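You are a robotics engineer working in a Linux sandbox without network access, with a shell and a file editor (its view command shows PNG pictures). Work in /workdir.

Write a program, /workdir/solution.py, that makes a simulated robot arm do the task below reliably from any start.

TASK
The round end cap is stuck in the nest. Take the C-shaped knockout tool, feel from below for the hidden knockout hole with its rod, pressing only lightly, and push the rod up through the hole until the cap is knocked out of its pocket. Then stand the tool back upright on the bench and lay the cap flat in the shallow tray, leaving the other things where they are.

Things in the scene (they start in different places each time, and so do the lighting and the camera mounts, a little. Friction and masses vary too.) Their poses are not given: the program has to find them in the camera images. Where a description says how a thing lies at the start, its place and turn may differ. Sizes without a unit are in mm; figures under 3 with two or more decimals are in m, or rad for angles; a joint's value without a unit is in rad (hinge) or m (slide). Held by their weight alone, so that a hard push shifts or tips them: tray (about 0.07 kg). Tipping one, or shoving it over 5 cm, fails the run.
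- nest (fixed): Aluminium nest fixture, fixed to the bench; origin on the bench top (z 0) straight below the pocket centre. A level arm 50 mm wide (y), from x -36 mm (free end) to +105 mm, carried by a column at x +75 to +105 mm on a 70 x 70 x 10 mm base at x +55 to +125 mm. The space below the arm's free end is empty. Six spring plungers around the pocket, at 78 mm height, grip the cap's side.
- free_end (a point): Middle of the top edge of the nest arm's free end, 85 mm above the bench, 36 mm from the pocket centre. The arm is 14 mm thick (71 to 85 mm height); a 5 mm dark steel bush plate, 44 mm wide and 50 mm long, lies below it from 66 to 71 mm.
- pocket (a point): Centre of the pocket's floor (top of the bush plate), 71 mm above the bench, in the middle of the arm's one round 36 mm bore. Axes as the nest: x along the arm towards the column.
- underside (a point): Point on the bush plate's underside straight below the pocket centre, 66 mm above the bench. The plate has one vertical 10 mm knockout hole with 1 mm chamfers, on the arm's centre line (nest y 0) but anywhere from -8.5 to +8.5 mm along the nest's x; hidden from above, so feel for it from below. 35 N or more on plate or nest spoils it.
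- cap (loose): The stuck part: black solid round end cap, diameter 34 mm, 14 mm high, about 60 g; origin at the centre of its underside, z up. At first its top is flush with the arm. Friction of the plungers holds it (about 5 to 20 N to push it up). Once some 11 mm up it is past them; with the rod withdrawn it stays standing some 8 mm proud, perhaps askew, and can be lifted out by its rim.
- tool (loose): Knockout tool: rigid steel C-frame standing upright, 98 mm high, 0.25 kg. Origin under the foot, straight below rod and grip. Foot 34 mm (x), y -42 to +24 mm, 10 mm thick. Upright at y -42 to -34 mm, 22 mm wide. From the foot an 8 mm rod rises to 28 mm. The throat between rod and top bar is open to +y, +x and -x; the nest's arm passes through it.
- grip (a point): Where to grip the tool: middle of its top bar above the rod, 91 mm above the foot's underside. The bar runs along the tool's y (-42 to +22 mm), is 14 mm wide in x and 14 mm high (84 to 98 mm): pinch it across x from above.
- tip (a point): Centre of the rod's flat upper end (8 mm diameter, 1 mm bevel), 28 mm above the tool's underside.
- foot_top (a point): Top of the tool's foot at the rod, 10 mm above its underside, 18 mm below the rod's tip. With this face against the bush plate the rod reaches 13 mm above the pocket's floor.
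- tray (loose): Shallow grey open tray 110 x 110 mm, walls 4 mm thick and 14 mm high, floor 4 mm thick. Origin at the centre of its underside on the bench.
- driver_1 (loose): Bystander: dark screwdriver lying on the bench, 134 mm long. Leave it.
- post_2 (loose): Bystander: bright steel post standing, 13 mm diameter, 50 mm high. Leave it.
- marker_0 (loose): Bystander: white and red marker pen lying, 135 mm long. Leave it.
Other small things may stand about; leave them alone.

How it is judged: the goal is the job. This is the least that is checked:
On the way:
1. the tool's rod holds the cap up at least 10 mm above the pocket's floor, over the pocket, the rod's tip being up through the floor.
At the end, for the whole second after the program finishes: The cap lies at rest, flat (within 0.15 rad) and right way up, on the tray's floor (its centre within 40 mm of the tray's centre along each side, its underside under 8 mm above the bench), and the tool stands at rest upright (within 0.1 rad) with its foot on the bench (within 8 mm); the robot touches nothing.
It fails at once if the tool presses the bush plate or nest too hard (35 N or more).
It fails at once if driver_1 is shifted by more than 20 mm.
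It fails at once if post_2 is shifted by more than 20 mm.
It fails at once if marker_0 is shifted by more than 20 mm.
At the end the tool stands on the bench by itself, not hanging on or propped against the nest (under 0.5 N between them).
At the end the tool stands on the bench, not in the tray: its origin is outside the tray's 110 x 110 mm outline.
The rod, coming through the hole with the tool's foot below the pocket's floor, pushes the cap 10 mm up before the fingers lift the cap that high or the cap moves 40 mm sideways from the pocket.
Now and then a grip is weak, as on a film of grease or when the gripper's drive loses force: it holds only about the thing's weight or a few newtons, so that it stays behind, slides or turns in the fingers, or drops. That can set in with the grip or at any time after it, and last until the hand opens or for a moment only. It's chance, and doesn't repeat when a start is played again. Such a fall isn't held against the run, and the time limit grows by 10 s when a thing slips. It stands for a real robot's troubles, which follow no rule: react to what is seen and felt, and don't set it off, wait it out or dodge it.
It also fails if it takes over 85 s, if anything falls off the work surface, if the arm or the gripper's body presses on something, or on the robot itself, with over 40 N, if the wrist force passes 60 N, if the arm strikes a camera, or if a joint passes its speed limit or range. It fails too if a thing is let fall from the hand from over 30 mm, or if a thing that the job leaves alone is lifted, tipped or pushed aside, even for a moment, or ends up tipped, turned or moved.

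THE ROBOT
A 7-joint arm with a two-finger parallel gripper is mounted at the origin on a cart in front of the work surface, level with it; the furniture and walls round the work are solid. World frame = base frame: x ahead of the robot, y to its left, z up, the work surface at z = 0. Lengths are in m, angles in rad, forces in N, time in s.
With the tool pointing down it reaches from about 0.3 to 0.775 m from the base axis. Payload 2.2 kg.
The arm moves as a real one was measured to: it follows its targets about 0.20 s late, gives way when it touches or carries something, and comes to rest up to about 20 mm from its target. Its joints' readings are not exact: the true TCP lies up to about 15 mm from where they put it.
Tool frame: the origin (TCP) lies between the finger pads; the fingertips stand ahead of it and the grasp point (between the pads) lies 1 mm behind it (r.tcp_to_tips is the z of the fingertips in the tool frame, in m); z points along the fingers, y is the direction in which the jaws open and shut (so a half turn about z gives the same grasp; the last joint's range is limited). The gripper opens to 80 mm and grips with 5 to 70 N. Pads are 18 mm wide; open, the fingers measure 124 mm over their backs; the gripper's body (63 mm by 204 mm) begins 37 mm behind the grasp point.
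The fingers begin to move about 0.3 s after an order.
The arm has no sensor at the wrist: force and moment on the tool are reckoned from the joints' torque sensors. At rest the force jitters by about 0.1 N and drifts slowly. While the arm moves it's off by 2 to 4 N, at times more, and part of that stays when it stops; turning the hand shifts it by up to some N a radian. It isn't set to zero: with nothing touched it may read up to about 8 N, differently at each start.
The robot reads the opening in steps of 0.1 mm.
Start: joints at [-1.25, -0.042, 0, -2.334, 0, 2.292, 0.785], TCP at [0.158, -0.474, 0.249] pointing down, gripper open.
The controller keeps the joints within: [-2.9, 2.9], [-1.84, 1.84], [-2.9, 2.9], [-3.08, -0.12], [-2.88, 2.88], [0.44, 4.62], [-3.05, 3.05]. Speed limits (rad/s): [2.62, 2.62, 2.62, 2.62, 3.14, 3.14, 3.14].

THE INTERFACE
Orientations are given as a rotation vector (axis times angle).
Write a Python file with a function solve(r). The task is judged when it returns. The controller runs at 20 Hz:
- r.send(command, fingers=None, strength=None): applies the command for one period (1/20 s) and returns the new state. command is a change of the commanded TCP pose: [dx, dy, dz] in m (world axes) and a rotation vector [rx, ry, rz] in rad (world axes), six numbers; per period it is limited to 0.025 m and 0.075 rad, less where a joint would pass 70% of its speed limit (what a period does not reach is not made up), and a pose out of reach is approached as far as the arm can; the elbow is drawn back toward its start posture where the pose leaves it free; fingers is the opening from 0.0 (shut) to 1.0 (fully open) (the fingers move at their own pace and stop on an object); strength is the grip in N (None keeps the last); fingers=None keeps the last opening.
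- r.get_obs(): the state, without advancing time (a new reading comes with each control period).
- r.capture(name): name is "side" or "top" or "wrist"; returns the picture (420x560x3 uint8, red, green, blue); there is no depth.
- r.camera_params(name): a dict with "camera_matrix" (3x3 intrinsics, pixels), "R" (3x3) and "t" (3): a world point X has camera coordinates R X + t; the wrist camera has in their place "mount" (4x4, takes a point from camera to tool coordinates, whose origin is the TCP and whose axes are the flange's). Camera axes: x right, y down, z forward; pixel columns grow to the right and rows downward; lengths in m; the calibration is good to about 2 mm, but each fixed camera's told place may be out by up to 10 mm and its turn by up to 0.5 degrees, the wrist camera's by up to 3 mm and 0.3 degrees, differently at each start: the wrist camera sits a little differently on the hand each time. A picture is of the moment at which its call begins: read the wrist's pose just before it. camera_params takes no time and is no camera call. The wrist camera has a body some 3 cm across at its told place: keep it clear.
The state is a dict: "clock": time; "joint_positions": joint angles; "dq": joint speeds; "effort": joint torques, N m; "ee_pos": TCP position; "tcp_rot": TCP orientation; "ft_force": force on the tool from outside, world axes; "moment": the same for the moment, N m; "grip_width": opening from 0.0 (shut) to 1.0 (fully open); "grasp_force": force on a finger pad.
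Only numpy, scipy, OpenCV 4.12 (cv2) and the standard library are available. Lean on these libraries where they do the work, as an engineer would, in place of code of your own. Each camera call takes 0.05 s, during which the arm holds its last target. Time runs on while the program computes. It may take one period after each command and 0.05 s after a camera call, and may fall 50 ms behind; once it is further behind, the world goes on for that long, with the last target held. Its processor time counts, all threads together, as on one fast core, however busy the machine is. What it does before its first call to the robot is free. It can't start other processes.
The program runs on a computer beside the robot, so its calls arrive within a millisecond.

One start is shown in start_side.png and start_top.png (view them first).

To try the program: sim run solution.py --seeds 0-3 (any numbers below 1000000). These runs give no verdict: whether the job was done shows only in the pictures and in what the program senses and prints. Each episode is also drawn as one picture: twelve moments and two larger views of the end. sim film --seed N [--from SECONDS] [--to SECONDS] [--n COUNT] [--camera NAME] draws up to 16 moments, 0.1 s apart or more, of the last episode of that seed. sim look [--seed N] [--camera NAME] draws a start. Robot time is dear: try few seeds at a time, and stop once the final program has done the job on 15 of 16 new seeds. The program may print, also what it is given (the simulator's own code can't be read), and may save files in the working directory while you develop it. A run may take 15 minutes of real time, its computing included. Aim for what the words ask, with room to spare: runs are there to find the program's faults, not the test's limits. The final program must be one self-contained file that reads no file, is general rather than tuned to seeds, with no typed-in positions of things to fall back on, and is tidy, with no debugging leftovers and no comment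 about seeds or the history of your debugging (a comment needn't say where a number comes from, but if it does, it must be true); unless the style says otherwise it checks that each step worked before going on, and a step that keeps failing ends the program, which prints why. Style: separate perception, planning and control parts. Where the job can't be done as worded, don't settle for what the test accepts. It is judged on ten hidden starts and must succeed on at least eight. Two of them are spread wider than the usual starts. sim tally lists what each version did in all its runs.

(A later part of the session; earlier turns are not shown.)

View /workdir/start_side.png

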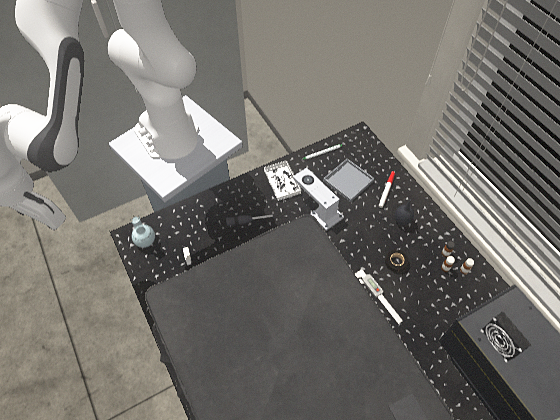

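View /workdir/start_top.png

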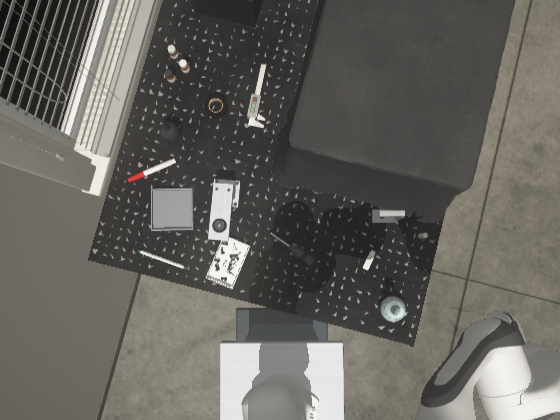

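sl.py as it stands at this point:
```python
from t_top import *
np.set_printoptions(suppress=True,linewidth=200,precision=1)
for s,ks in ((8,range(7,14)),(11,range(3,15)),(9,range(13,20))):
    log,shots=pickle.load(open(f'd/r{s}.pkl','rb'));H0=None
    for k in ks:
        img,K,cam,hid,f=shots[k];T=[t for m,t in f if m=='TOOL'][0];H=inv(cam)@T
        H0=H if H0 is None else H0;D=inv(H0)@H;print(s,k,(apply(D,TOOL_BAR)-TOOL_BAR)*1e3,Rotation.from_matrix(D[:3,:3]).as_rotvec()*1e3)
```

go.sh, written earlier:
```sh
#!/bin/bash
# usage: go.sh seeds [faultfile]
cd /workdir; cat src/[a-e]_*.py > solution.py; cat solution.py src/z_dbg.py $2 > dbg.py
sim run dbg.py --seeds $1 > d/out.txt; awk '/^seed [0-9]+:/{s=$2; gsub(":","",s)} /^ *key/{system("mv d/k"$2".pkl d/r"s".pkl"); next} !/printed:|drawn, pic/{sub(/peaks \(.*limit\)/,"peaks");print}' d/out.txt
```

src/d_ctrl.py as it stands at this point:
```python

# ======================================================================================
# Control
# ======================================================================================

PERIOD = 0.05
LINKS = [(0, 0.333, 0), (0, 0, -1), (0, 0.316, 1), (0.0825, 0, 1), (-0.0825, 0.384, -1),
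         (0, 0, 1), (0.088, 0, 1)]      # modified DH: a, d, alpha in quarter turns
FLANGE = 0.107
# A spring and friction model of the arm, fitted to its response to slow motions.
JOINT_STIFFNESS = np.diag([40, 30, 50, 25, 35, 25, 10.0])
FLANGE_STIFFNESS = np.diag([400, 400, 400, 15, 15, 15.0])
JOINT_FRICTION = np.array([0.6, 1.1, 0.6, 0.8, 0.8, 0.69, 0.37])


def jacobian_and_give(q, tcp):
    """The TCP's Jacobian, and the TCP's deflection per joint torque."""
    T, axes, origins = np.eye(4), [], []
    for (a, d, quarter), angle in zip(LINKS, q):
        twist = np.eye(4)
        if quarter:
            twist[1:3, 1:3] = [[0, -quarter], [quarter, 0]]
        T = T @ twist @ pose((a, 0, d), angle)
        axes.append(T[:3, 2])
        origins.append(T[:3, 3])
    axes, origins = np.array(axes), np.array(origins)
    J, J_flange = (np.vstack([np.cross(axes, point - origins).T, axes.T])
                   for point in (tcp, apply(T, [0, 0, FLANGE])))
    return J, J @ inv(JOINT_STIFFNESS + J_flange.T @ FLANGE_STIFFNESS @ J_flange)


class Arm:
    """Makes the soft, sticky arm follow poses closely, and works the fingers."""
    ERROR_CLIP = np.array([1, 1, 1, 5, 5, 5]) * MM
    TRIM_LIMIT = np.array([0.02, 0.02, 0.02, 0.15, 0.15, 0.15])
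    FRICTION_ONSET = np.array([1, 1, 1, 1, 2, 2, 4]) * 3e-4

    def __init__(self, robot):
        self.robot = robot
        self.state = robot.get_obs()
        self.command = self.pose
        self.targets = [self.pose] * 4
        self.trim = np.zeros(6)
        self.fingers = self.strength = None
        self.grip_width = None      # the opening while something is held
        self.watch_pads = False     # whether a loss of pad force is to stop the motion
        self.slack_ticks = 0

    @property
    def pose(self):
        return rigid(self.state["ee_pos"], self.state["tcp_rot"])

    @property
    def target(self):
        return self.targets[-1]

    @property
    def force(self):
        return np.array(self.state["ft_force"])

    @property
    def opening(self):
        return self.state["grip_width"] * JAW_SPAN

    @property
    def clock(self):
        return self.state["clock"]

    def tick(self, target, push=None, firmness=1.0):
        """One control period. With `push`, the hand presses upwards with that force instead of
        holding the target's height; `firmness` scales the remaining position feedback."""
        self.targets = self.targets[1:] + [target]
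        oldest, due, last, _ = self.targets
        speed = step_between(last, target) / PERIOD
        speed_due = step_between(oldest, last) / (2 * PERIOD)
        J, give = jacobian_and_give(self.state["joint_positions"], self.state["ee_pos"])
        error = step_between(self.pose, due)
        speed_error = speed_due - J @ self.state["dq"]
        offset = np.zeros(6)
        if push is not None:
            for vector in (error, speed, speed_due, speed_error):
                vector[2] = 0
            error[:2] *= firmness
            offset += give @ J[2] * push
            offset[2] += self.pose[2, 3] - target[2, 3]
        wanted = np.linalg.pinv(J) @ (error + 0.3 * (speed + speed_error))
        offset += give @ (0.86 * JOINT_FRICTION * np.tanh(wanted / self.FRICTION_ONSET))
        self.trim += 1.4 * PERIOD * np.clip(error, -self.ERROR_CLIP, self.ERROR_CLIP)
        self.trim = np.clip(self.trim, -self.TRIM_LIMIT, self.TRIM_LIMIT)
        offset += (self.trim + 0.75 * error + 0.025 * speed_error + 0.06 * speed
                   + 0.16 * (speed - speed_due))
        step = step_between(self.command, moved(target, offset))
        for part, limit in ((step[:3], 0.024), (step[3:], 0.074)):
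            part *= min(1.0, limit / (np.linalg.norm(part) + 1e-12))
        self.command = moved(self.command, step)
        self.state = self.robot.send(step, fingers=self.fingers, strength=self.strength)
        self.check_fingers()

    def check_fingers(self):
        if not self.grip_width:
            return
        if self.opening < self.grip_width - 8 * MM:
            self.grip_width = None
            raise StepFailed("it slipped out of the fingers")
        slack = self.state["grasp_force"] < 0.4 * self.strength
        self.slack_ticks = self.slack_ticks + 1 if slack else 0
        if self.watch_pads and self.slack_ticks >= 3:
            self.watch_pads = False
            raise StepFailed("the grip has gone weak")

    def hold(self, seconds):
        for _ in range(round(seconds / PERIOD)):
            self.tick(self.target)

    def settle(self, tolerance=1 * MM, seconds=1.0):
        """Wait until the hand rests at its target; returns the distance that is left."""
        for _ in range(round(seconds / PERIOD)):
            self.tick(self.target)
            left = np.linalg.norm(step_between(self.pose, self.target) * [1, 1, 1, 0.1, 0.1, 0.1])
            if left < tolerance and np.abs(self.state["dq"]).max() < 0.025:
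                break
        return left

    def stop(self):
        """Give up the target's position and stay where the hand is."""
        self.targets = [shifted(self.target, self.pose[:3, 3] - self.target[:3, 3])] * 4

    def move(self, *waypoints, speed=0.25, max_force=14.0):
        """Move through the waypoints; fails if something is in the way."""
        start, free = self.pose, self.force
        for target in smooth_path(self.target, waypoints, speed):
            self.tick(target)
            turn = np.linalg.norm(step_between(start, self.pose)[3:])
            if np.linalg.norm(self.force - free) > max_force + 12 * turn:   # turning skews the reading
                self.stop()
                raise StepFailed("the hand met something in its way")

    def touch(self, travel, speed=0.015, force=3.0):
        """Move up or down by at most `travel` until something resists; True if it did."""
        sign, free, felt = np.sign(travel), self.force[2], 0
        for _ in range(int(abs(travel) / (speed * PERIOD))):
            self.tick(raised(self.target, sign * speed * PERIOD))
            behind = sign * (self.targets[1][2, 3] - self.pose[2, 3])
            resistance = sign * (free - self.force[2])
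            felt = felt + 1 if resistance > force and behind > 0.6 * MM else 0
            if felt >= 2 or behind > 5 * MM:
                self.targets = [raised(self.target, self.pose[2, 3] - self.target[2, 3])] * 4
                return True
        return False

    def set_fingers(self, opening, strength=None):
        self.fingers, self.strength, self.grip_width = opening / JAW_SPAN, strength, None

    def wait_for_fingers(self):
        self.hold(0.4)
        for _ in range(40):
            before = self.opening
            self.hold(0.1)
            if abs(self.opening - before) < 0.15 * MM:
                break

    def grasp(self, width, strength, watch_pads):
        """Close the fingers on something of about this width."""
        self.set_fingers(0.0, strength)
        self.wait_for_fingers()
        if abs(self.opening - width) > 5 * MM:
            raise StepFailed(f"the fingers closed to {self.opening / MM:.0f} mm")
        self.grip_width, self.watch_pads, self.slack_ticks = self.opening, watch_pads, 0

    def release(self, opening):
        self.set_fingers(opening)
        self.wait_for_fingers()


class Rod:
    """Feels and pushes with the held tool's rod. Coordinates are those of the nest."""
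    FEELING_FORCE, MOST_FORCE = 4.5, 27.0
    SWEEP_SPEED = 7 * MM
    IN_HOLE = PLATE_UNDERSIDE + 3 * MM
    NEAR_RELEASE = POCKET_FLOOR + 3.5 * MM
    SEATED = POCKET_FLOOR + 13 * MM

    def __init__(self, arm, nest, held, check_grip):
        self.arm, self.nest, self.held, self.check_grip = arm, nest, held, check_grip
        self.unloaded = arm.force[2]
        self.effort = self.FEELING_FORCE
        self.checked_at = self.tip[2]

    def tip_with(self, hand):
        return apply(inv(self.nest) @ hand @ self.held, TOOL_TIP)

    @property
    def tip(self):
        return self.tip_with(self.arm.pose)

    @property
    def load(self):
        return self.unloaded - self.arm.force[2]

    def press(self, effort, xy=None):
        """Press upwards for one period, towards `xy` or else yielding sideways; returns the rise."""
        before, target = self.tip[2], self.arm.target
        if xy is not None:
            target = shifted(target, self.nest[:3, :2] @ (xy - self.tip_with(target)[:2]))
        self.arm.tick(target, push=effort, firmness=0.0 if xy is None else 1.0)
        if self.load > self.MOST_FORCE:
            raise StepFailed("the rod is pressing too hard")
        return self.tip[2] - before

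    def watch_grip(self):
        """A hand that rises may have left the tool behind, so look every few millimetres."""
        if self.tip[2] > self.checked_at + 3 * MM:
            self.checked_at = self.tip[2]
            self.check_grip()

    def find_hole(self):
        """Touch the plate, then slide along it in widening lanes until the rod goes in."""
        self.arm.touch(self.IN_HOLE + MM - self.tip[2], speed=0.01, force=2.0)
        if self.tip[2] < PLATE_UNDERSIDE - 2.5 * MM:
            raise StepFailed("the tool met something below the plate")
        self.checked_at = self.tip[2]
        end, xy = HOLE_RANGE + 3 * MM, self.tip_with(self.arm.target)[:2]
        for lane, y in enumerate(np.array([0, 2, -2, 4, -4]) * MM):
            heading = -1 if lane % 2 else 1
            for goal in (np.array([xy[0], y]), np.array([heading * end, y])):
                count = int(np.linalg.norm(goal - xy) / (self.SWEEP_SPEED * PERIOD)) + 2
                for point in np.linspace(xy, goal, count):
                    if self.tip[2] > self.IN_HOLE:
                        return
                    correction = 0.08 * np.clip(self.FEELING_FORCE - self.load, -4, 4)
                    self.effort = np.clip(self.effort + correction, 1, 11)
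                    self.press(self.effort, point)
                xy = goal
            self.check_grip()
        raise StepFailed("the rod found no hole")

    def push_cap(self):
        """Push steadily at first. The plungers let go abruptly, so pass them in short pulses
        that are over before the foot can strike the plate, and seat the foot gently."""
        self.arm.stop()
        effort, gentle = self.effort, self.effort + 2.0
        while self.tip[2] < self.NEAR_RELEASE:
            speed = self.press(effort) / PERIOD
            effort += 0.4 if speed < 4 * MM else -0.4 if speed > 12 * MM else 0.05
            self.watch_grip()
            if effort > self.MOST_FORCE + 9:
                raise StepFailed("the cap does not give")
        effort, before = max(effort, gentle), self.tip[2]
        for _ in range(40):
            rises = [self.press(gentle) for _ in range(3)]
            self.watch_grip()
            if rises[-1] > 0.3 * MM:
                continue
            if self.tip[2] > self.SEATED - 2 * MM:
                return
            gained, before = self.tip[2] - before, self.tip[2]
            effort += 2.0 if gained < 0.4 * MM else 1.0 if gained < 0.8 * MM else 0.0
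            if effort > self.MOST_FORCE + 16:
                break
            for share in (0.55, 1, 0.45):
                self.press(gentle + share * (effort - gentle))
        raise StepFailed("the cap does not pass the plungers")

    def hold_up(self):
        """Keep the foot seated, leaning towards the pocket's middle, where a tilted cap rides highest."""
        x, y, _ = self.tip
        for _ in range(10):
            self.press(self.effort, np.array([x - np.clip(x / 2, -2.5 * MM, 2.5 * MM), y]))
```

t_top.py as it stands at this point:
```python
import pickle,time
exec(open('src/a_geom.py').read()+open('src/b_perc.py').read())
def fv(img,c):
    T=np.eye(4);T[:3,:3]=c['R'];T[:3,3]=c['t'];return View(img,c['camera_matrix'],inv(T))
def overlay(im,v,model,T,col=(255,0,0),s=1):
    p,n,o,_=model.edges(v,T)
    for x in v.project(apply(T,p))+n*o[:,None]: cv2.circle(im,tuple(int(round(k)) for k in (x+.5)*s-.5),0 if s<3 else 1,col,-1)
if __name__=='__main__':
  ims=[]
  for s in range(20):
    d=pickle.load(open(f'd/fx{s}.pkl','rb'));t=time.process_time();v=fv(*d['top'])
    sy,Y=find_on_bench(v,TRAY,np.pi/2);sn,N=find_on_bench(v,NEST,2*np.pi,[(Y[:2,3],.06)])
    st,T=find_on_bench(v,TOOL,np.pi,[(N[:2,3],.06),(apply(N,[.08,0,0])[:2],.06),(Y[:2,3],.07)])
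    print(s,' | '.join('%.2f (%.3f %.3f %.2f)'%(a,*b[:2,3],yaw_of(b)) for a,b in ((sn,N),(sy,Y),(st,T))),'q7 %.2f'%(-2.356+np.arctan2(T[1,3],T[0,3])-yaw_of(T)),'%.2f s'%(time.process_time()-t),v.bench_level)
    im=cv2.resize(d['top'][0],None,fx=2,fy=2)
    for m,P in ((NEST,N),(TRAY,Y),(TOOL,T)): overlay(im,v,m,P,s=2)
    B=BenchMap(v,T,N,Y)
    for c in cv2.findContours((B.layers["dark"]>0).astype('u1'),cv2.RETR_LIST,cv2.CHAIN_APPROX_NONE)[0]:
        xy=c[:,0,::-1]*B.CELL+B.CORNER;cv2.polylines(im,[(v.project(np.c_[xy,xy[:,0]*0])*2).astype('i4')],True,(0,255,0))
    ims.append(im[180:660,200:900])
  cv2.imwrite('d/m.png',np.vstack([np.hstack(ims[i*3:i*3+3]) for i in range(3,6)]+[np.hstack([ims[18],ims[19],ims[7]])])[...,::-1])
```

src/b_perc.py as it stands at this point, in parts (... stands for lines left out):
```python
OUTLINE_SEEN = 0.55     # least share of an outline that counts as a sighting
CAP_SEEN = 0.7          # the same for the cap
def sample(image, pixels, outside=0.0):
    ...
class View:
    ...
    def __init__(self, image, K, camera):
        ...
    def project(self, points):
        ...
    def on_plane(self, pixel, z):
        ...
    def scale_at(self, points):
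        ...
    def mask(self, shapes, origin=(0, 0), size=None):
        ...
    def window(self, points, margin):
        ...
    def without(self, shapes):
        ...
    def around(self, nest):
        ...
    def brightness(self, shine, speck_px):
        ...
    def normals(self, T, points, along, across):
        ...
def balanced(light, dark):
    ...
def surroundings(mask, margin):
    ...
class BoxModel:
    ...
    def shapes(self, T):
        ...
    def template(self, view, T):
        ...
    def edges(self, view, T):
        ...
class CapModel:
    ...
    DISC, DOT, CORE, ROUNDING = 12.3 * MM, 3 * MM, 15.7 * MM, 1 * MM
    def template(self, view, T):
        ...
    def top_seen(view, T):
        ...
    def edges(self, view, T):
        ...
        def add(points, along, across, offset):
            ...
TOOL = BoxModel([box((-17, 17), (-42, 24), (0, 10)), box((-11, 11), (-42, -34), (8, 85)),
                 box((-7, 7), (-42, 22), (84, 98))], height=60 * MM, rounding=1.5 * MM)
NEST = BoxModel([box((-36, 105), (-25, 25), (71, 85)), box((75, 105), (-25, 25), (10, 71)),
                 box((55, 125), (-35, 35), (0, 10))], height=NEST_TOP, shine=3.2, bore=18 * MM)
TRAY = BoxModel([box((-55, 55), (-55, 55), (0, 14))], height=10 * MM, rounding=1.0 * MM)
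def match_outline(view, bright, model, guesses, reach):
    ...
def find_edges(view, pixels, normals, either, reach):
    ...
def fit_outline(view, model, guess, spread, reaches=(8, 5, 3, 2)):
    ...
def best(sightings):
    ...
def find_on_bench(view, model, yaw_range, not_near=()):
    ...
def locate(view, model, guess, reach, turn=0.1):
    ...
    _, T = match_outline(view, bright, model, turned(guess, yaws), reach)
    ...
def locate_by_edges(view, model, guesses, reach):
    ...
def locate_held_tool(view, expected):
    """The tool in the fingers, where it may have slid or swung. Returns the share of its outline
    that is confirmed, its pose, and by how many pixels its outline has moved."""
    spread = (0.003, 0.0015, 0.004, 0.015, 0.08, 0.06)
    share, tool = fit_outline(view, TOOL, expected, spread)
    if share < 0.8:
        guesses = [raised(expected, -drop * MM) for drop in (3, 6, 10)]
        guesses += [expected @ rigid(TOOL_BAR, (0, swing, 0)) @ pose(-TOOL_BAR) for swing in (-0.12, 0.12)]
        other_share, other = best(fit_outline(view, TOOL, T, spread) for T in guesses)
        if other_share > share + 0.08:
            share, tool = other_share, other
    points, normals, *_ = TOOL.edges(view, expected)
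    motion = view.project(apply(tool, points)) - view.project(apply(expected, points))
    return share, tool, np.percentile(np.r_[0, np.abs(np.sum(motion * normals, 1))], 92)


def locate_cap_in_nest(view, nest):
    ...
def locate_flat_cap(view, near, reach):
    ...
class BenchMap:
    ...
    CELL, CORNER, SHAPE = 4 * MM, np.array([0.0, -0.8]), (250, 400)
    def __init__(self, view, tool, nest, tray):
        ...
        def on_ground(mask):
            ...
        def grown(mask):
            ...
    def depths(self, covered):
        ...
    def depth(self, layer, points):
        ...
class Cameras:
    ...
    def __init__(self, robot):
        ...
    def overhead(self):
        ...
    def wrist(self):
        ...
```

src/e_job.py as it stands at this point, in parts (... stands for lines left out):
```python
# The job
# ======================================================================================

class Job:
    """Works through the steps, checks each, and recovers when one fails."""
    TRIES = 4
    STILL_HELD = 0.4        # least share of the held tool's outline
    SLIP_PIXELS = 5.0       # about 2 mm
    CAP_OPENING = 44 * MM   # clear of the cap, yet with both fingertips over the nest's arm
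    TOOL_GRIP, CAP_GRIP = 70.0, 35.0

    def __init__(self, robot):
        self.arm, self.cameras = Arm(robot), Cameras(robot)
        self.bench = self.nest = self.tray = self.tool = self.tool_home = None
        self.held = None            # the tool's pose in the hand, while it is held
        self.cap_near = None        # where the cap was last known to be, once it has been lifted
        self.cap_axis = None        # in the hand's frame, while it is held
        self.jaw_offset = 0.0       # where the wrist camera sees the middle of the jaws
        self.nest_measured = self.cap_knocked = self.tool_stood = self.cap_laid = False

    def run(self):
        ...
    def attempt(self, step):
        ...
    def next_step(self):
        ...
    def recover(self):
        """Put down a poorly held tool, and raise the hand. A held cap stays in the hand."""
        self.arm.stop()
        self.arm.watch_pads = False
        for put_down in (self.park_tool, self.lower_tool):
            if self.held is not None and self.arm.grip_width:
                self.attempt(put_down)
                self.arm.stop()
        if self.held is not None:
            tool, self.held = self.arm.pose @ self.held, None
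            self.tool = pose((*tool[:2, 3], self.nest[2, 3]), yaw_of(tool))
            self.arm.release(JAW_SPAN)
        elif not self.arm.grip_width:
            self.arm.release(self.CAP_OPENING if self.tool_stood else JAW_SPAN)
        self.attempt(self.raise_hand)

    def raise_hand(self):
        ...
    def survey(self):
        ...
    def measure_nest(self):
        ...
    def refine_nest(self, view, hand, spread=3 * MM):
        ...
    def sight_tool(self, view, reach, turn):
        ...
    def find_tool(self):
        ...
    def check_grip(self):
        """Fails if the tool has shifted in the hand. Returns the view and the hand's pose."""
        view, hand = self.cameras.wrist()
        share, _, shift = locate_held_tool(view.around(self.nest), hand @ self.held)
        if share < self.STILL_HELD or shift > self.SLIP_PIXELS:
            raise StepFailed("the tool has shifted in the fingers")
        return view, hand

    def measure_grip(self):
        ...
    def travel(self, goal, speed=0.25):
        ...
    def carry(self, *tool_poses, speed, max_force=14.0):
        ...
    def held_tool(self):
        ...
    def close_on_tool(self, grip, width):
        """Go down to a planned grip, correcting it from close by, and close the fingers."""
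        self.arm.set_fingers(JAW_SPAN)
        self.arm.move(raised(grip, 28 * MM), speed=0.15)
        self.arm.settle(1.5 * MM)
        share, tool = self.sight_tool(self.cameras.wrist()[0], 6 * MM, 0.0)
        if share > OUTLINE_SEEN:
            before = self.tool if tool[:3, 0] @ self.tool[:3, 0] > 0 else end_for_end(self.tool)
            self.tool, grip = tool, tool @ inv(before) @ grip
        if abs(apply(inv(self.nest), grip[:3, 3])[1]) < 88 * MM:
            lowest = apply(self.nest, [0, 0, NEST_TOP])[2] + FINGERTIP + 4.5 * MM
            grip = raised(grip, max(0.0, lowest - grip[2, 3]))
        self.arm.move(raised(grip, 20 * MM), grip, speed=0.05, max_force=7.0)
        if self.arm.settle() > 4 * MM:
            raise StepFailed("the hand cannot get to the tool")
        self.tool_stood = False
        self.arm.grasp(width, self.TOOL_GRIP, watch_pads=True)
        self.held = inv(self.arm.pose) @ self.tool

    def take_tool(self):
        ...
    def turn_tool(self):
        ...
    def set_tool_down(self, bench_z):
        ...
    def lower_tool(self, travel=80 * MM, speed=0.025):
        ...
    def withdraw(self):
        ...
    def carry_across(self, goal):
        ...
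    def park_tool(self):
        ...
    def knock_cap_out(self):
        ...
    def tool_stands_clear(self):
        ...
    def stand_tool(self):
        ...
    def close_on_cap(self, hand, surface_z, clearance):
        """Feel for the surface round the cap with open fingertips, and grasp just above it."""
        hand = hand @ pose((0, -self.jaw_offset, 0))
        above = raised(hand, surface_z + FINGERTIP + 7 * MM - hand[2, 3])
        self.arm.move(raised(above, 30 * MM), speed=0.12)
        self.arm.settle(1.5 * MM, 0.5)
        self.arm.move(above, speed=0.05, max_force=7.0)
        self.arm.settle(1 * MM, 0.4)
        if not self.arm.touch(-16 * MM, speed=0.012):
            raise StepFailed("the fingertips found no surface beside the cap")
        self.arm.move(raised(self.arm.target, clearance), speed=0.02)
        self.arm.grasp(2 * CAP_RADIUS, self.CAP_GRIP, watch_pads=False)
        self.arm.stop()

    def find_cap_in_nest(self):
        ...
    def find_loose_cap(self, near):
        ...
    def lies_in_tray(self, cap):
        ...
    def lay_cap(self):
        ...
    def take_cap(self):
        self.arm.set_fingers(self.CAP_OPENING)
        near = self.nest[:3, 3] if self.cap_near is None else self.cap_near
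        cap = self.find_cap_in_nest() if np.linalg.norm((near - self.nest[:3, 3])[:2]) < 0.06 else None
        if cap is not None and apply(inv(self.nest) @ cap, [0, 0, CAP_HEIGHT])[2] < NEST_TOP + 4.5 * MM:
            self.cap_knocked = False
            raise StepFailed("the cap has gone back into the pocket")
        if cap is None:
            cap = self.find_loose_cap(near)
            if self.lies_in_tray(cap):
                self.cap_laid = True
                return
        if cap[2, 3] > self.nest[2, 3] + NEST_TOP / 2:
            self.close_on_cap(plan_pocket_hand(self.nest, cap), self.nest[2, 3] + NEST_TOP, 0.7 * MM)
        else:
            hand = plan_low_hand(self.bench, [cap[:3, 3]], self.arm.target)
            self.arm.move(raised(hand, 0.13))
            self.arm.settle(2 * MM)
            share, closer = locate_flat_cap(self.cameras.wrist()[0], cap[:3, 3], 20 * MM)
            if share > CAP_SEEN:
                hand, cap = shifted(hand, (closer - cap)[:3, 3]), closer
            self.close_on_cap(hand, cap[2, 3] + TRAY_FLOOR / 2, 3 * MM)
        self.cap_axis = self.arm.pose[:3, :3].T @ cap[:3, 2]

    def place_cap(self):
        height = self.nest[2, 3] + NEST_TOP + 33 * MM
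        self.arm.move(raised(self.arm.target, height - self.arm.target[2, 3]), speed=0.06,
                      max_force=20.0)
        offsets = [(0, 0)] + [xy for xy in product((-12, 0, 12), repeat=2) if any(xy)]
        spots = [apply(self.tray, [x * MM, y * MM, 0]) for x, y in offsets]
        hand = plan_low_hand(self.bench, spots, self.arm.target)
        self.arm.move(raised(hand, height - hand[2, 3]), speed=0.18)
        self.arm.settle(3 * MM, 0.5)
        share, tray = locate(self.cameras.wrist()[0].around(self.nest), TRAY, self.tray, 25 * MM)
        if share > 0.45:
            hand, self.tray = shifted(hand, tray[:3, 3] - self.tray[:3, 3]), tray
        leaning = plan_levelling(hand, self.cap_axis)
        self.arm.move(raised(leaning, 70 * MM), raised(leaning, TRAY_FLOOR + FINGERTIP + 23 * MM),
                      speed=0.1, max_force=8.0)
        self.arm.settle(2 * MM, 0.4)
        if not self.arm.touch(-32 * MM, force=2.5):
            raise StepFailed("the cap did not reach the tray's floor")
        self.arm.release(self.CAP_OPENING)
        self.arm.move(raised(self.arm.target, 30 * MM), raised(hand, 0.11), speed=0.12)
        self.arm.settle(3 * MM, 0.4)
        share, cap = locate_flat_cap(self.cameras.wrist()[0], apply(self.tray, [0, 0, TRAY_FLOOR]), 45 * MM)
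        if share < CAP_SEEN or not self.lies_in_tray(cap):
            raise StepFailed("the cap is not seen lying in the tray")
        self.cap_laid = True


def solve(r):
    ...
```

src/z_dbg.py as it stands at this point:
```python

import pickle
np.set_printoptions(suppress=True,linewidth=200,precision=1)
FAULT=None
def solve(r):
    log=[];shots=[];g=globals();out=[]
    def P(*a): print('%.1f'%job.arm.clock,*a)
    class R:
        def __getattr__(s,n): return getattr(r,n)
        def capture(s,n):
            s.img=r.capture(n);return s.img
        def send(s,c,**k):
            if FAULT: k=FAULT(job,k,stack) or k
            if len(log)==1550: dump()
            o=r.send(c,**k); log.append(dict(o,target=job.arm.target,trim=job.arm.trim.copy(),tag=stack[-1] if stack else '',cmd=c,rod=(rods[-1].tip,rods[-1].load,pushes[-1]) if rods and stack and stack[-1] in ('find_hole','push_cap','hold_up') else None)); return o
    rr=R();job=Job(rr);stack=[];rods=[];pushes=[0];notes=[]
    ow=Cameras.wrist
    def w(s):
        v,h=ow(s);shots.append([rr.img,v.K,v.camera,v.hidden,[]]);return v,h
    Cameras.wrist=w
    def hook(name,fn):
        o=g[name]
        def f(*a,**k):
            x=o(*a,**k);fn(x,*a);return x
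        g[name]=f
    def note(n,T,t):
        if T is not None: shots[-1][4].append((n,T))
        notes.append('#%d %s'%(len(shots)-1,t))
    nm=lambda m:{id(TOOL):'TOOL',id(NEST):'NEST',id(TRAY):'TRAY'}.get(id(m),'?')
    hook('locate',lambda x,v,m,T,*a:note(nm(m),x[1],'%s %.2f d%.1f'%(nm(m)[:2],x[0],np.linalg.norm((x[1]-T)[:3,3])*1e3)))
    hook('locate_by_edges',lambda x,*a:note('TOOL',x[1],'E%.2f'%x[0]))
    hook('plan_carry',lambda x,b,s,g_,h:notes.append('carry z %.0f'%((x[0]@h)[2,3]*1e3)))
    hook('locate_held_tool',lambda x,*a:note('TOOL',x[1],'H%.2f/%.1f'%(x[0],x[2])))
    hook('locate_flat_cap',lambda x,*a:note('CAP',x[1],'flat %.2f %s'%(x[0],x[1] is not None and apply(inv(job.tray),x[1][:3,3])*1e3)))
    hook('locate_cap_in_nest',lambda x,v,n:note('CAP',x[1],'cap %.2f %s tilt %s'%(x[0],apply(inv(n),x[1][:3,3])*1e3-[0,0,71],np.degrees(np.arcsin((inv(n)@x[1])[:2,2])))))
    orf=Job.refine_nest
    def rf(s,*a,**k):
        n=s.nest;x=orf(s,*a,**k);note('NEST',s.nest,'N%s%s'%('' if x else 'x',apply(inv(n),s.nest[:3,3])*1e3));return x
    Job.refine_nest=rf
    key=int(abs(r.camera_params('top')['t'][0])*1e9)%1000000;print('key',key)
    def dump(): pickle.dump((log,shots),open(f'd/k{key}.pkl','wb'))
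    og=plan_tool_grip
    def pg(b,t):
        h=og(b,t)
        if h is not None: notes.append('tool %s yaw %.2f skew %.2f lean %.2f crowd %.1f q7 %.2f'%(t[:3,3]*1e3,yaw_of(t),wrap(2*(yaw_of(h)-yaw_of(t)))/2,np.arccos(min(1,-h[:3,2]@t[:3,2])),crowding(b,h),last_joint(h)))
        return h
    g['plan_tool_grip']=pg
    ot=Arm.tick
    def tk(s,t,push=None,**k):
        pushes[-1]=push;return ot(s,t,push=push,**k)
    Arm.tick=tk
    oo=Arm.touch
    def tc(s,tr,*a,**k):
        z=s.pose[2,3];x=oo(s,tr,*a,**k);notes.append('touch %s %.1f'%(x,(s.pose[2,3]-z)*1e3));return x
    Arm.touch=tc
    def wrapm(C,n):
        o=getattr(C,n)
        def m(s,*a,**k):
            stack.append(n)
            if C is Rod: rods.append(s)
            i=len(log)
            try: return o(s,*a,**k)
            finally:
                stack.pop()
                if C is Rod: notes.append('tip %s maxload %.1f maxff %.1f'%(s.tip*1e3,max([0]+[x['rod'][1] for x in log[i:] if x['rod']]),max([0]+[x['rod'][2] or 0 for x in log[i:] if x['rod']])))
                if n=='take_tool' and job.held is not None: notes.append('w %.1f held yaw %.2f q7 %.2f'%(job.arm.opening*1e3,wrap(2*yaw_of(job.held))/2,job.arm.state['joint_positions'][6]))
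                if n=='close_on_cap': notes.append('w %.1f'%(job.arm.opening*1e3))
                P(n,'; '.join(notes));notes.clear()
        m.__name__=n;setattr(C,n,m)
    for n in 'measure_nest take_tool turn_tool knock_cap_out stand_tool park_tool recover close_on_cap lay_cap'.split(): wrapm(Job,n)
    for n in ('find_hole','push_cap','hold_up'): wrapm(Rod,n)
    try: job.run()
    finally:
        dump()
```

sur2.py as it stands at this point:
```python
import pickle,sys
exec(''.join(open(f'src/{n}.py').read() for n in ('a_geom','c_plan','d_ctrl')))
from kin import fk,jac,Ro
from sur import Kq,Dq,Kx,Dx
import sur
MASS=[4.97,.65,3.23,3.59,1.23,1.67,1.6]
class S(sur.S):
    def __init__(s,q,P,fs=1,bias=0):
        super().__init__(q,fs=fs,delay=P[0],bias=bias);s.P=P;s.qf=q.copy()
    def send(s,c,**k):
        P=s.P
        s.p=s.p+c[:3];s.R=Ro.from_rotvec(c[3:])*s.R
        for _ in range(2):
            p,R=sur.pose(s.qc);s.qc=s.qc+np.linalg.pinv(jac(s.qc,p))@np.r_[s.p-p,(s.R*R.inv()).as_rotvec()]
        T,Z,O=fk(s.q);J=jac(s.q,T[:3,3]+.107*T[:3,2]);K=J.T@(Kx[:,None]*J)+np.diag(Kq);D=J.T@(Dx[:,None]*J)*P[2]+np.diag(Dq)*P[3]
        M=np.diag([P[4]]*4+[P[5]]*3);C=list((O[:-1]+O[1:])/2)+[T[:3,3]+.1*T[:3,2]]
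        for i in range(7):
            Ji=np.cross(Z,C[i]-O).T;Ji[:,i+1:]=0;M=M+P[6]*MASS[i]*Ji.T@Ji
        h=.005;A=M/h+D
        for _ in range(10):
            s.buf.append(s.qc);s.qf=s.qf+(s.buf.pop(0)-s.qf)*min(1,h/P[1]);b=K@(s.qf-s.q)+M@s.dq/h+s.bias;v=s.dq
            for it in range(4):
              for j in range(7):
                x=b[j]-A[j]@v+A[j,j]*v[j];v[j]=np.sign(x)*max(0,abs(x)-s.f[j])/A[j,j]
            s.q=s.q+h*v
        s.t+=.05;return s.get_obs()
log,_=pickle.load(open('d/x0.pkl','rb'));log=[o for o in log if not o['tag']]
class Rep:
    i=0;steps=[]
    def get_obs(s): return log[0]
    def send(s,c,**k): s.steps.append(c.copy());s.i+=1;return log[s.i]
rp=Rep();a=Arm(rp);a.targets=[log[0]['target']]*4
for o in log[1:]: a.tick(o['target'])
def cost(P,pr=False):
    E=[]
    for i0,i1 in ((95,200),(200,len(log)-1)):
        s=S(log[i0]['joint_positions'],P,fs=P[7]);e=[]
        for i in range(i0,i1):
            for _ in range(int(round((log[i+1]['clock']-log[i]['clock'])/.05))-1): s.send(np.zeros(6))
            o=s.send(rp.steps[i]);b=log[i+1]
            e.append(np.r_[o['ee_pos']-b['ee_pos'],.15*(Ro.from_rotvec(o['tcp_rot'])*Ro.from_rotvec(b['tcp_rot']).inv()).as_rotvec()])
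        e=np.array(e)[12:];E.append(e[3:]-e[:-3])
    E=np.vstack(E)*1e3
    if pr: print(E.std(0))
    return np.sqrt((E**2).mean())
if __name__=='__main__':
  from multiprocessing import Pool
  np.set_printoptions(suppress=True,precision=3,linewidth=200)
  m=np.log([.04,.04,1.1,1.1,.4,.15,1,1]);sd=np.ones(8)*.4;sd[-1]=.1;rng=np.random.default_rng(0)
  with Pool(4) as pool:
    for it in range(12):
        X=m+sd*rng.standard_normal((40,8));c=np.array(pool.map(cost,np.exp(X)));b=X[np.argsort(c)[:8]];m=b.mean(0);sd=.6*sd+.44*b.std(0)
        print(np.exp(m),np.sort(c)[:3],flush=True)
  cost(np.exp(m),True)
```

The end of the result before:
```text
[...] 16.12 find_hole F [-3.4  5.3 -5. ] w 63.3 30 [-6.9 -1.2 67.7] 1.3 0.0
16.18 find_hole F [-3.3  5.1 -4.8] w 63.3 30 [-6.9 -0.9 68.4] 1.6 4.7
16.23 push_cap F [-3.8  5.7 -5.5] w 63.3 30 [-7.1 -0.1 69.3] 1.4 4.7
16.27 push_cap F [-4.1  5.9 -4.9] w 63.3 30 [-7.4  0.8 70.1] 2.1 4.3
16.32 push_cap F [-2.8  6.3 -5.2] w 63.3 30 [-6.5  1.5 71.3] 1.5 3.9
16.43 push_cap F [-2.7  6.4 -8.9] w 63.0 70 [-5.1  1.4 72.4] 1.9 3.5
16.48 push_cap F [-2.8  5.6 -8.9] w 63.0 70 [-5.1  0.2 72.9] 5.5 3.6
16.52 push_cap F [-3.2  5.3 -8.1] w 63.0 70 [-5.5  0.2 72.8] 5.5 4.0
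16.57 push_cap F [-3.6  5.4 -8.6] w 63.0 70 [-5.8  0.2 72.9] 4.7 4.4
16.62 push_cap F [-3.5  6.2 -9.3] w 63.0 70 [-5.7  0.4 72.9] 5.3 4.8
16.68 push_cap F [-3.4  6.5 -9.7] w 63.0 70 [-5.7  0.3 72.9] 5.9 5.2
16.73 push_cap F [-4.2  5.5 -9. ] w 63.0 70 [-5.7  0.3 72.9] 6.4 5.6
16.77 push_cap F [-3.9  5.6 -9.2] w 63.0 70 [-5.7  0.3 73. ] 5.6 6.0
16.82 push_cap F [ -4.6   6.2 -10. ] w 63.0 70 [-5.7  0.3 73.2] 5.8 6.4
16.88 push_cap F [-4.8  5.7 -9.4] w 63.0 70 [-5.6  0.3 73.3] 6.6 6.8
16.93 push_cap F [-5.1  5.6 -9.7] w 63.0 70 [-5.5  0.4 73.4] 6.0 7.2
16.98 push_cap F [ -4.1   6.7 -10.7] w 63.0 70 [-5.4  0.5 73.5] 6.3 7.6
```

```bash
cd /workdir; cat > sl.py <<'E'
from t_top import *
np.set_printoptions(suppress=True,linewidth=200,precision=1)
for s in (3,5,6,12,14,16,17,18,19,10):
    log,shots=pickle.load(open(f'd/r{s}.pkl','rb'));H0=None;out=[]
    for k,(img,K,cam,hid,f) in enumerate(shots):
        T=[t for m,t in f if m=='TOOL']
        if len(T)!=1 or k<(5 if s==18 else 3): continue
        H=inv(cam)@T[0];H0=H if H0 is None else H0;D=inv(H0)@H
        if np.linalg.norm(D[:3,3])<.02: out.append(np.r_[(apply(D,TOOL_BAR)-TOOL_BAR)*1e3,Rotation.from_matrix(D[:3,:3]).as_rotvec()*1e3])
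    g=np.array([o['grasp_force'] for o in log if 62<o['grip_width']*80<64 and o['tag'] in ('knock_cap_out','find_hole','push_cap')])
    fh=[o for o in log if o['tag']=='find_hole'][:12]
    print(s,np.abs(out).max(0),'pad',g.min(),'dq rms',np.sqrt(np.mean([o['dq']**2 for o in fh],0))*1e3)
for s in (8,11,9):
    log,shots=pickle.load(open(f'd/r{s}.pkl','rb'));fh=[o for o in log if o['tag']=='find_hole'][:12];print(s,np.sqrt(np.mean([o['dq']**2 for o in fh],0))*1e3,fh[0]['joint_positions'])
E
python3 sl.py
```

```text
3 [0.3 0.3 0.4 2.1 7.9 2.2] pad 70.00115543603897 dq rms [ 9.2 25.4  5.7  1.4  9.1 25.8  4.7]
5 [0.4 0.3 0.6 1.9 9.1 3.5] pad 70.00077188014984 dq rms [32.3 28.4 23.7  1.  15.6 27.4 13.1]
6 [ 0.3  0.4  0.4  4.3 11.5  2.6] pad 69.99980002641678 dq rms [38.  25.9 28.5  1.5 17.1 26.5 13.2]
12 [ 1.1  0.9  0.9  8.  28.3 10.9] pad 69.99773173592985 dq rms [33.  22.7 32.1  5.7 39.6 16.9 35.6]
14 [ 0.5  0.6  0.7  6.1 24.9  6.7] pad 68.83283739356557 dq rms [ 1.2 23.7  3.1  3.   6.3 29.4  6.1]
16 [0.3 0.3 0.3 2.1 7.2 1.4] pad 69.99973118305206 dq rms [31.1 22.3 33.4  1.5 23.5 22.3 16.9]
17 [ 0.2  0.2  0.3  2.5 15.6  3.1] pad 70.00009775161743 dq rms [32.7 24.3 33.5  1.7 19.5 25.  14.9]
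18 [ 1.1  0.8  1.4  5.3 27.7  6.2] pad 69.99084949493408 dq rms [42.4 22.8 40.8  2.  27.4 24.1 19.9]
19 [ 1.2  1.   1.3  6.7 23.9 13.2] pad 69.99791845941218 dq rms [22.5 21.9 21.1  1.4 18.9 22.4 16.8]
10 [ 0.1  0.1  0.2  1.4 10.6  1.7] pad 69.99777138233185 dq rms [18.8 27.6 14.4  1.3  6.6 27.8  4.6]
8 [36.4 25.4 21.9  2.  14.9 26.9 14. ] [ 0.2  0.2  0.1 -2.5 -0.1  2.6 -2.2]
11 [19.6 26.7 12.7  1.3 11.7 27.1 10.6] [ 0.   0.2  0.1 -2.5 -0.1  2.6 -1.9]
9 [23.3 24.9 22.   2.1 15.5 25.  13. ] [ 0.1  0.2  0.1 -2.4 -0.1  2.6 -2.3]
```

```bash
cd /workdir; python3 - <<'E'
s=open('src/d_ctrl.py').read()
s=s.replace('''# A spring and friction model of the arm, fitted to its response to slow motions.''','''# A spring model of the arm, and as much of its joint friction as can be cancelled without chatter.''')
s=s.replace("JOINT_FRICTION = np.array([0.6, 1.1, 0.6, 0.8, 0.8, 0.69, 0.37])","JOINT_FRICTION = np.array([0.42, 0.95, 0.3, 0.7, 0.66, 0.6, 0.32])").replace("(0.86 * JOINT_FRICTION * np","(JOINT_FRICTION * np")
s=s.replace("< 0.4 * self.strength","< 0.85 * self.strength")
s=s.replace("def grasp(self, width, strength, watch_pads):","def grasp(self, width, strength):").replace("self.opening, watch_pads, 0","self.opening, True, 0")
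s=s.replace('''        self.unloaded = arm.force[2]
''','''        self.unloaded = arm.force
        self.plate_heights = []     # of the tip, while it pressed on the plate
        self.height_error = 0.0
''')
s=s.replace("        return apply(inv(self.nest) @ hand @ self.held, TOOL_TIP)\n","        return apply(inv(self.nest) @ hand @ self.held, TOOL_TIP) - [0, 0, self.height_error]\n")
s=s.replace("return self.unloaded - self.arm.force[2]","return self.unloaded[2] - self.arm.force[2]")
s=s.replace('''        if self.load > self.MOST_FORCE:
''','''        if self.load > self.MOST_FORCE or np.hypot(*(self.arm.force - self.unloaded)[:2]) > 15:
''')
s=s.replace('''                    self.press(self.effort, point)
''','''                    self.press(self.effort, point)
                    self.note_plate_height()
''')
s=s.replace('''    def find_hole''','''    def note_plate_height(self):
        """The first moments of contact with the plate correct the height that was seen."""
        if self.load > 2 and len(self.plate_heights) < 12:
            self.plate_heights.append(self.tip[2] + self.height_error)
            if len(self.plate_heights) >= 4:
                error = np.median(self.plate_heights) - PLATE_UNDERSIDE
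                self.height_error = np.clip(error, -3 * MM, 1 * MM)

    def find_hole''')
s=s.replace("PLATE_UNDERSIDE - 2.5 * MM","PLATE_UNDERSIDE - 3.5 * MM").replace("        self.checked_at = self.tip[2]\n        end, xy","        end, xy")
s=s.replace('''        self.arm.stop()
        effort, gentle''','''        self.arm.stop()
        self.checked_at = -np.inf
        effort, gentle''').replace('''        self.effort = self.FEELING_FORCE
        self.checked_at = self.tip[2]
''','''        self.effort = self.FEELING_FORCE
        self.checked_at = -np.inf   # the tip's height when the grip was last looked at
''').replace('''        self.arm.stop()
        self.checked_at = -np.inf
''','''        self.arm.stop()
''')
s=s.replace("self.SEATED - 2 * MM","self.SEATED - 3 * MM")
open('src/d_ctrl.py','w').write(s)

s=open('src/b_perc.py').read()
s=s.replace('''    """The tool in the fingers, where it may have slid or swung. Returns the share of its outline
    that is confirmed, its pose, and by how many pixels its outline has moved."""''','''    """The tool in the fingers, where it may have slid or swung. Returns the share of its outline
    that is confirmed, its pose, and whether that differs from the expected one."""''')
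s=s.replace('''    return share, tool, np.percentile(np.r_[0, np.abs(np.sum(motion * normals, 1))], 92)
''','''    pixels = np.percentile(np.r_[0, np.abs(np.sum(motion * normals, 1))], 92)
    sag = (apply(expected, TOOL_BAR) - apply(tool, TOOL_BAR))[2]
    return share, tool, pixels > 5 or (pixels > 2.5 and sag > 1.8 * MM)
''')
open('src/b_perc.py','w').write(s)

s=open('src/e_job.py').read()
s=s.replace("    SLIP_PIXELS = 5.0       # about 2 mm\n","").replace("share, _, shift =","share, _, slipped =").replace("shift > self.SLIP_PIXELS","slipped")
s=s.replace(", watch_pads=True","").replace(", watch_pads=False","")
s=s.replace('''        """Put down a poorly held tool, and raise the hand. A held cap stays in the hand."""
        self.arm.stop()
        self.arm.watch_pads = False
''','''        """Put down what is poorly held, and raise the hand. A cap that is already on its way
        stays in the hand."""
        self.arm.stop()
        self.arm.watch_pads = False
        if self.tool_stood and self.arm.grip_width and self.cap_grip is not None:
            self.attempt(self.put_cap_back)
''')
s=s.replace("        self.cap_axis = None        # in the hand's frame, while it is held\n","        self.cap_axis = None        # in the hand's frame, while it is held\n        self.cap_grip = None        # the hand's pose on taking it, until it is lifted clear\n")
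s=s.replace('''        self.cap_axis = self.arm.pose[:3, :3].T @ cap[:3, 2]
''','''        self.cap_axis, self.cap_grip = self.arm.pose[:3, :3].T @ cap[:3, 2], self.arm.pose

    def put_cap_back(self):
        self.arm.touch(self.cap_grip[2, 3] - self.arm.target[2, 3] - MM, speed=0.02, force=2.0)
        self.arm.release(self.CAP_OPENING)
''')
s=s.replace('''                      max_force=20.0)
        offsets''','''                      max_force=20.0)
        self.cap_grip, self.arm.watch_pads = None, False    # now the tray is the place to put it down
        offsets''')
open('src/e_job.py','w').write(s)
s=open('src/z_dbg.py').read().replace("'H%.2f/%.1f'%(x[0],x[2])","'H%.2f%s'%(x[0],'!'*int(x[2]))").replace("notes.append('tip %s maxload","notes.append('err %.1f'%(s.height_error*1e3));notes.append('tip %s maxload").replace("if C is Rod: notes.append('err","if C is Rod: notes.append('err")
open('src/z_dbg.py','w').write(s)
E
python3 - <<'E'
s=open('/workdir/sur2.py').read()
s=s[:s.index("log,_=pickle")]
s=s.replace("b=K@(s.qf-s.q)+M@s.dq/h+s.bias;","b=K@(s.qf-s.q)+M@s.dq/h+s.bias+s.ext(h);")
s+='''
def ext(s,h):
    p,_=sur.pose(s.q);J=jac(s.q,p);z=p[2]-s.z0+.066;v=J[2]@s.dq;F=0
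    if z>s.cap and s.cap<.0775:
        F=min(8e3*(z-s.cap)+100*v,s.Fc);s.cap=max(s.cap,z-s.Fc/8e3)
    if z>.084:
        if s.vi is None: s.vi=v
        F+=max(0,2e4*(z-.084)+400*v);s.hist.append(F)
    s.F=F;return -J[2]*F
S.ext=ext
og=S.get_obs
S.get_obs=lambda s:dict(og(s),ft_force=np.array([0,0,-getattr(s,'F',0)]))
for Fc in (6,12,20,23):
  out=[]
  for k in range(6):
    s=S(np.array([.2,.2,.11,-2.4,0,2.6,-2.04]),[.07,.028,1,1.25,.22,.11,1],fs=.8+.06*k);s.z0=s.p[2]-.0032;s.cap=.071-k*1e-4;s.Fc=Fc;s.vi=None;s.hist=[0]*8
    a=Arm(s);a.hold(.2);nest=pose((*s.p[:2],s.z0-.066));held=inv(a.pose)@pose(s.p-TOOL_TIP)
    r=Rod(a,nest,held,lambda:s.send(np.zeros(6)))
    try: r.push_cap();r.hold_up();out.append('t%.1f v%.0f F%.0f'%(s.t,s.vi*1e3,np.convolve(s.hist,np.ones(8)/8).max()))
    except StepFailed as e: out.append(str(e))
  print(Fc,out)
'''
open('/workdir/sur3.py','w').write(s)
E
OMP_NUM_THREADS=1 python3 sur3.py
```

```text
6 ['t3.0 v48 F13', 't3.4 v65 F16', 't3.3 v47 F12', 't3.3 v42 F10', 't3.3 v47 F11', 't3.3 v43 F10']
12 ['t4.1 v52 F13', 't3.6 v68 F16', 't4.2 v49 F12', 't4.5 v68 F15', 't4.2 v45 F12', 't4.3 v44 F11']
20 ['t5.5 v85 F19', 'the rod is pressing too hard', 't5.8 v105 F24', 't5.6 v105 F24', 't5.6 v107 F25', 'the rod is pressing too hard']
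23 ['the rod is pressing too hard', 't6.6 v114 F28', 't6.4 v75 F17', 'the rod is pressing too hard', 't6.6 v109 F25', 't6.7 v116 F29']
```

```bash
cd /workdir; python3 - <<'E'
s=open('src/d_ctrl.py').read()
s=s.replace('''        before, target = self.tip[2], self.arm.target
''','''        before, target, overloaded = self.tip[2], self.arm.target, self.overloaded()
''').replace('''        if self.load > self.MOST_FORCE or np.hypot(*(self.arm.force - self.unloaded)[:2]) > 15:
''','''        if overloaded and self.overloaded():
''').replace('''    def press(''','''    def overloaded(self):
        return self.load > self.MOST_FORCE or np.hypot(*(self.arm.force - self.unloaded)[:2]) > 15

    def press(''')
open('src/d_ctrl.py','w').write(s)
E
OMP_NUM_THREADS=1 python3 sur3.py; ./go.sh 9 f_B.py; ./go.sh 11 f_D.py; ./go.sh 15 f_E.py
```

```text
6 ['t3.0 v48 F13', 't3.4 v65 F16', 't3.3 v47 F12', 't3.3 v42 F10', 't3.3 v47 F11', 't3.3 v43 F10']
12 ['t4.1 v52 F13', 't3.6 v68 F16', 't4.2 v49 F12', 't4.5 v68 F15', 't4.2 v45 F12', 't4.3 v44 F11']
20 ['t5.5 v85 F19', 't5.5 v100 F23', 't5.8 v105 F24', 't5.6 v105 F24', 't5.6 v107 F25', 't5.7 v98 F23']
23 ['t6.2 v94 F21', 't6.6 v114 F28', 't6.4 v75 F17', 't6.3 v95 F21', 't6.6 v109 F25', 't6.7 v116 F29']
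seed 9: ran (60.59 s, 0.49 s of it while the program computed)
  peaks: {'wrist_N': 9.11, 'joint_speed': 0.33}
    4.8 measure_nest #0 NE 0.97 d12.6
    12.2 take_tool #1 TO 0.63 d4.6; #1 TO 0.93 d6.1; tool [ 420.9 -281.2    5.1] yaw -0.52 skew 0.00 lean 0.00 crowd 0.0 q7 -2.41; #2 TO 0.95 d1.2; #2 TO 0.64 d3.3; #3 H0.97; w 63.1 held yaw -0.00 q7 -2.43
    22.1 find_hole carry z 75; #4 H0.93; #5 H0.99; #5 N[ 0.6  1.3 -1.4]; #6 H0.99; #7 H0.98; #7 N[-0.1  0.6  1.3]; touch True 4.9; err -0.0; tip [ 5.9  0.1 69.3] maxload 5.8 maxff 4.9
    22.1 INJECT
    22.5 push_cap #8 H0.97; #9 H0.30; err -0.0; tip [ 8.  -0.2 74. ] maxload 5.6 maxff 4.6
    22.5 knock_cap_out 
    22.5 s: knock_cap_out failed: the tool has shifted in the fingers
    22.9 park_tool #10 H0.12; #10 H0.16!; #10 H0.15!; #10 H0.11!; #10 H0.16!
    22.9 s: park_tool failed: it slipped out of the fingers
    24.5 recover 
    28.9 take_tool #11 TO 0.76 d3.9; #11 TO 0.34 d19.8; tool [514.7  99.8   8. ] yaw 0.18 skew 0.00 lean 0.00 crowd 0.0 q7 -2.33; #12 TO 0.93 d2.5; #12 TO 0.50 d4.1; #13 H0.93; w 62.7 held yaw -0.01 q7 -2.33
    33.8 find_hole #14 H0.95; #14 N[-0.   0.   0.2]; touch True 4.0; err -1.9; tip [ 7.3 -0.2 69.5] maxload 5.6 maxff 5.0
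    36.0 push_cap #15 H0.98; #16 H0.97; #17 H0.97; #18 H0.98; err -1.9; tip [ 8.4 -0.7 83.6] maxload 10.4 maxff 10.2
    36.5 hold_up err -1.9; tip [ 7.1 -0.9 83.8] maxload 6.6 maxff 5.0
    36.5 knock_cap_out #19 H0.98; #19 cap 0.95 [ 3.1 -0.4 12.1] tilt [-31.5  -5. ]
    46.0 stand_tool #20 H0.98; carry z 73; #21 H0.91; touch True -8.2; #22 TO 0.93 d2.4; #22 TO 0.66 d2.7
    52.6 close_on_cap #23 N[-0.3 -0.9 -0.3]; #23 cap 0.97 [ 2.5 -0.1  9.9] tilt [-14.5  -0.4]; touch True -7.6; w 32.9
    59.2 lay_cap #24 TR 0.83 d2.0; touch True -15.3; #25 flat 1.00 [ 0.4 -2.9  3.9]
    Done after 59.2 s.
1 run
seed 11: ran (52.63 s, 1.48 s of it while the program computed)
  peaks: {'wrist_N': 9.84, 'joint_speed': 0.38}
    5.2 measure_nest #0 NE 0.89 d22.6
    10.7 take_tool #1 TO 0.98 d3.4; #1 TO 0.71 d2.9; tool [ 472.7 -174.6    4. ] yaw -0.07 skew 0.00 lean 0.00 crowd 0.0 q7 -2.63; #2 TO 0.98 d1.3; #2 TO 0.67 d3.4; #3 H0.94; w 63.1 held yaw -0.00 q7 -2.66
    16.0 find_hole carry z 36; #4 H0.96; #5 H0.96; #5 N[ 0.8  0.  -1.4]; #6 H0.96; #7 H0.93; #7 N[-0.2  0.6  0.7]; touch True 5.7; err 0.0; tip [-5.9  1.  69.1] maxload 2.8 maxff 5.5
    17.6 push_cap #8 H0.99; #9 H0.97; #10 H0.98; #11 H0.97; err 0.0; tip [-4.7  1.  84. ] maxload 11.3 maxff 9.8
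    18.2 hold_up err 0.0; tip [-3.5  0.4 83.9] maxload 10.6 maxff 5.5
    18.2 knock_cap_out #12 H0.97; #12 cap 1.00 [-1.2 -0.  12.5] tilt [30.4 -5.1]
    25.4 stand_tool #13 H0.96; carry z 35; #14 H0.98; touch True -6.2; #15 TO 0.97 d1.0; #15 TO 0.68 d1.5
    30.1 close_on_cap #16 N[ 0.2 -0.5 -0.1]; #16 cap 1.00 [-2.7 -0.  10.5] tilt [16.5 -0.3]; touch True -6.9; w 32.9
    31.2 INJECT
    32.0 lay_cap 
    32.0 s: lay_cap failed: it slipped out of the fingers
    33.5 recover 
    38.8 lay_cap #17 flat 0.35 [ 18.2 152.3  -1.2]; #17 flat 0.30 [-61.   -1.9  84. ]; #18 flat 0.30 [-261.7  -58.7   -0.8]; #18 flat 0.31 [-89.1  -3.7  84.6]; #19 flat 0.52 [319.6  -7.8   1.4]; #19 flat 0.65 [264.5 -13.8  85.5]
    38.8 s: lay_cap failed: the cap is not seen right way up
    39.7 recover 
    44.6 lay_cap #20 flat 0.37 [ 18.5 152.6  -0.9]; #20 flat 0.30 [-61.1  -1.4  83.8]; #21 flat 0.35 [ 31.2 120.1  -0.8]; #21 flat 0.29 [-89.6  -3.8  84.9]; #22 flat 0.52 [319.6  -7.8   1.3]; #22 flat 0.30 [239.7 -22.3  84.4]
    44.6 s: lay_cap failed: the cap is not seen right way up
    45.6 recover 
    50.4 lay_cap #23 flat 0.35 [ 18.  152.3  -1.3]; #23 flat 0.24 [-62.2 -51.1  83.8]; #24 flat 0.31 [ 30.5 -79.2  -1.1]; #24 flat 0.29 [-89.5  -3.7  85. ]; #25 flat 0.52 [319.6  -7.8   1.3]; #25 flat 0.55 [264.  -12.6  84.9]
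    50.4 s: lay_cap failed: the cap is not seen right way up
    51.3 recover 
    Giving up: lay_cap failed 4 times.
1 run
seed 15: ran (53.82 s, 0.37 s of it while the program computed)
  peaks: {'wrist_N': 10.1, 'joint_speed': 0.34}
    5.5 measure_nest #0 NE 0.95 d19.4
    11.9 take_tool #1 TO 0.69 d4.7; #1 TO 0.92 d6.2; tool [444.3 -97.3   5.8] yaw -0.00 skew 0.00 lean 0.00 crowd 0.0 q7 -2.56; #2 TO 0.91 d1.5; #2 TO 0.65 d3.6; #3 H0.99!; w 63.1 held yaw 0.00 q7 -2.58
    20.8 find_hole carry z 77; #4 H0.95; #5 H0.96; #5 N[ 0.2  0.8 -1.7]; #6 H0.96; #7 H0.89; #7 N[-0.3  0.3  1. ]; touch True 5.8; err 0.2; tip [ 3.1  0.8 69.9] maxload 6.2 maxff 4.9
    23.4 push_cap #8 H0.92; #9 H0.93; #10 H0.93; #11 H0.94; err 0.2; tip [ 3.8  0.7 83.8] maxload 7.3 maxff 10.7
    23.9 hold_up err 0.2; tip [ 3.4  0.8 83.7] maxload 6.9 maxff 4.9
    23.9 knock_cap_out #12 H0.94; #12 cap 1.00 [ 0.5 -0.4 12.8] tilt [-7.  -5.2]
    33.0 stand_tool #13 H0.95; carry z 74; #14 H0.97; touch True -6.7; #15 TO 0.95 d0.6; #15 TO 0.67 d1.8
    39.0 close_on_cap #16 N[ 0.1 -0.8 -0.4]; #16 cap 0.95 [-0.3 -0.2 10.1] tilt [ 0.9 -0.2]; touch True -8.3; w 32.9
    39.0 INJECT
    39.4 lay_cap 
    39.4 s: lay_cap failed: the grip has gone weak
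    41.3 recover touch True 7.4
    45.1 close_on_cap #17 N[-0.2  0.   0.5]; #17 cap 1.00 [-0.6  1.  10.1] tilt [ 1.4 -1.4]; touch True -9.2; w 32.9
    52.5 lay_cap #18 TR 0.80 d7.2; touch True -17.7; #19 flat 1.00 [21.  -2.5  4.2]
    Done after 52.5 s.
1 run
```

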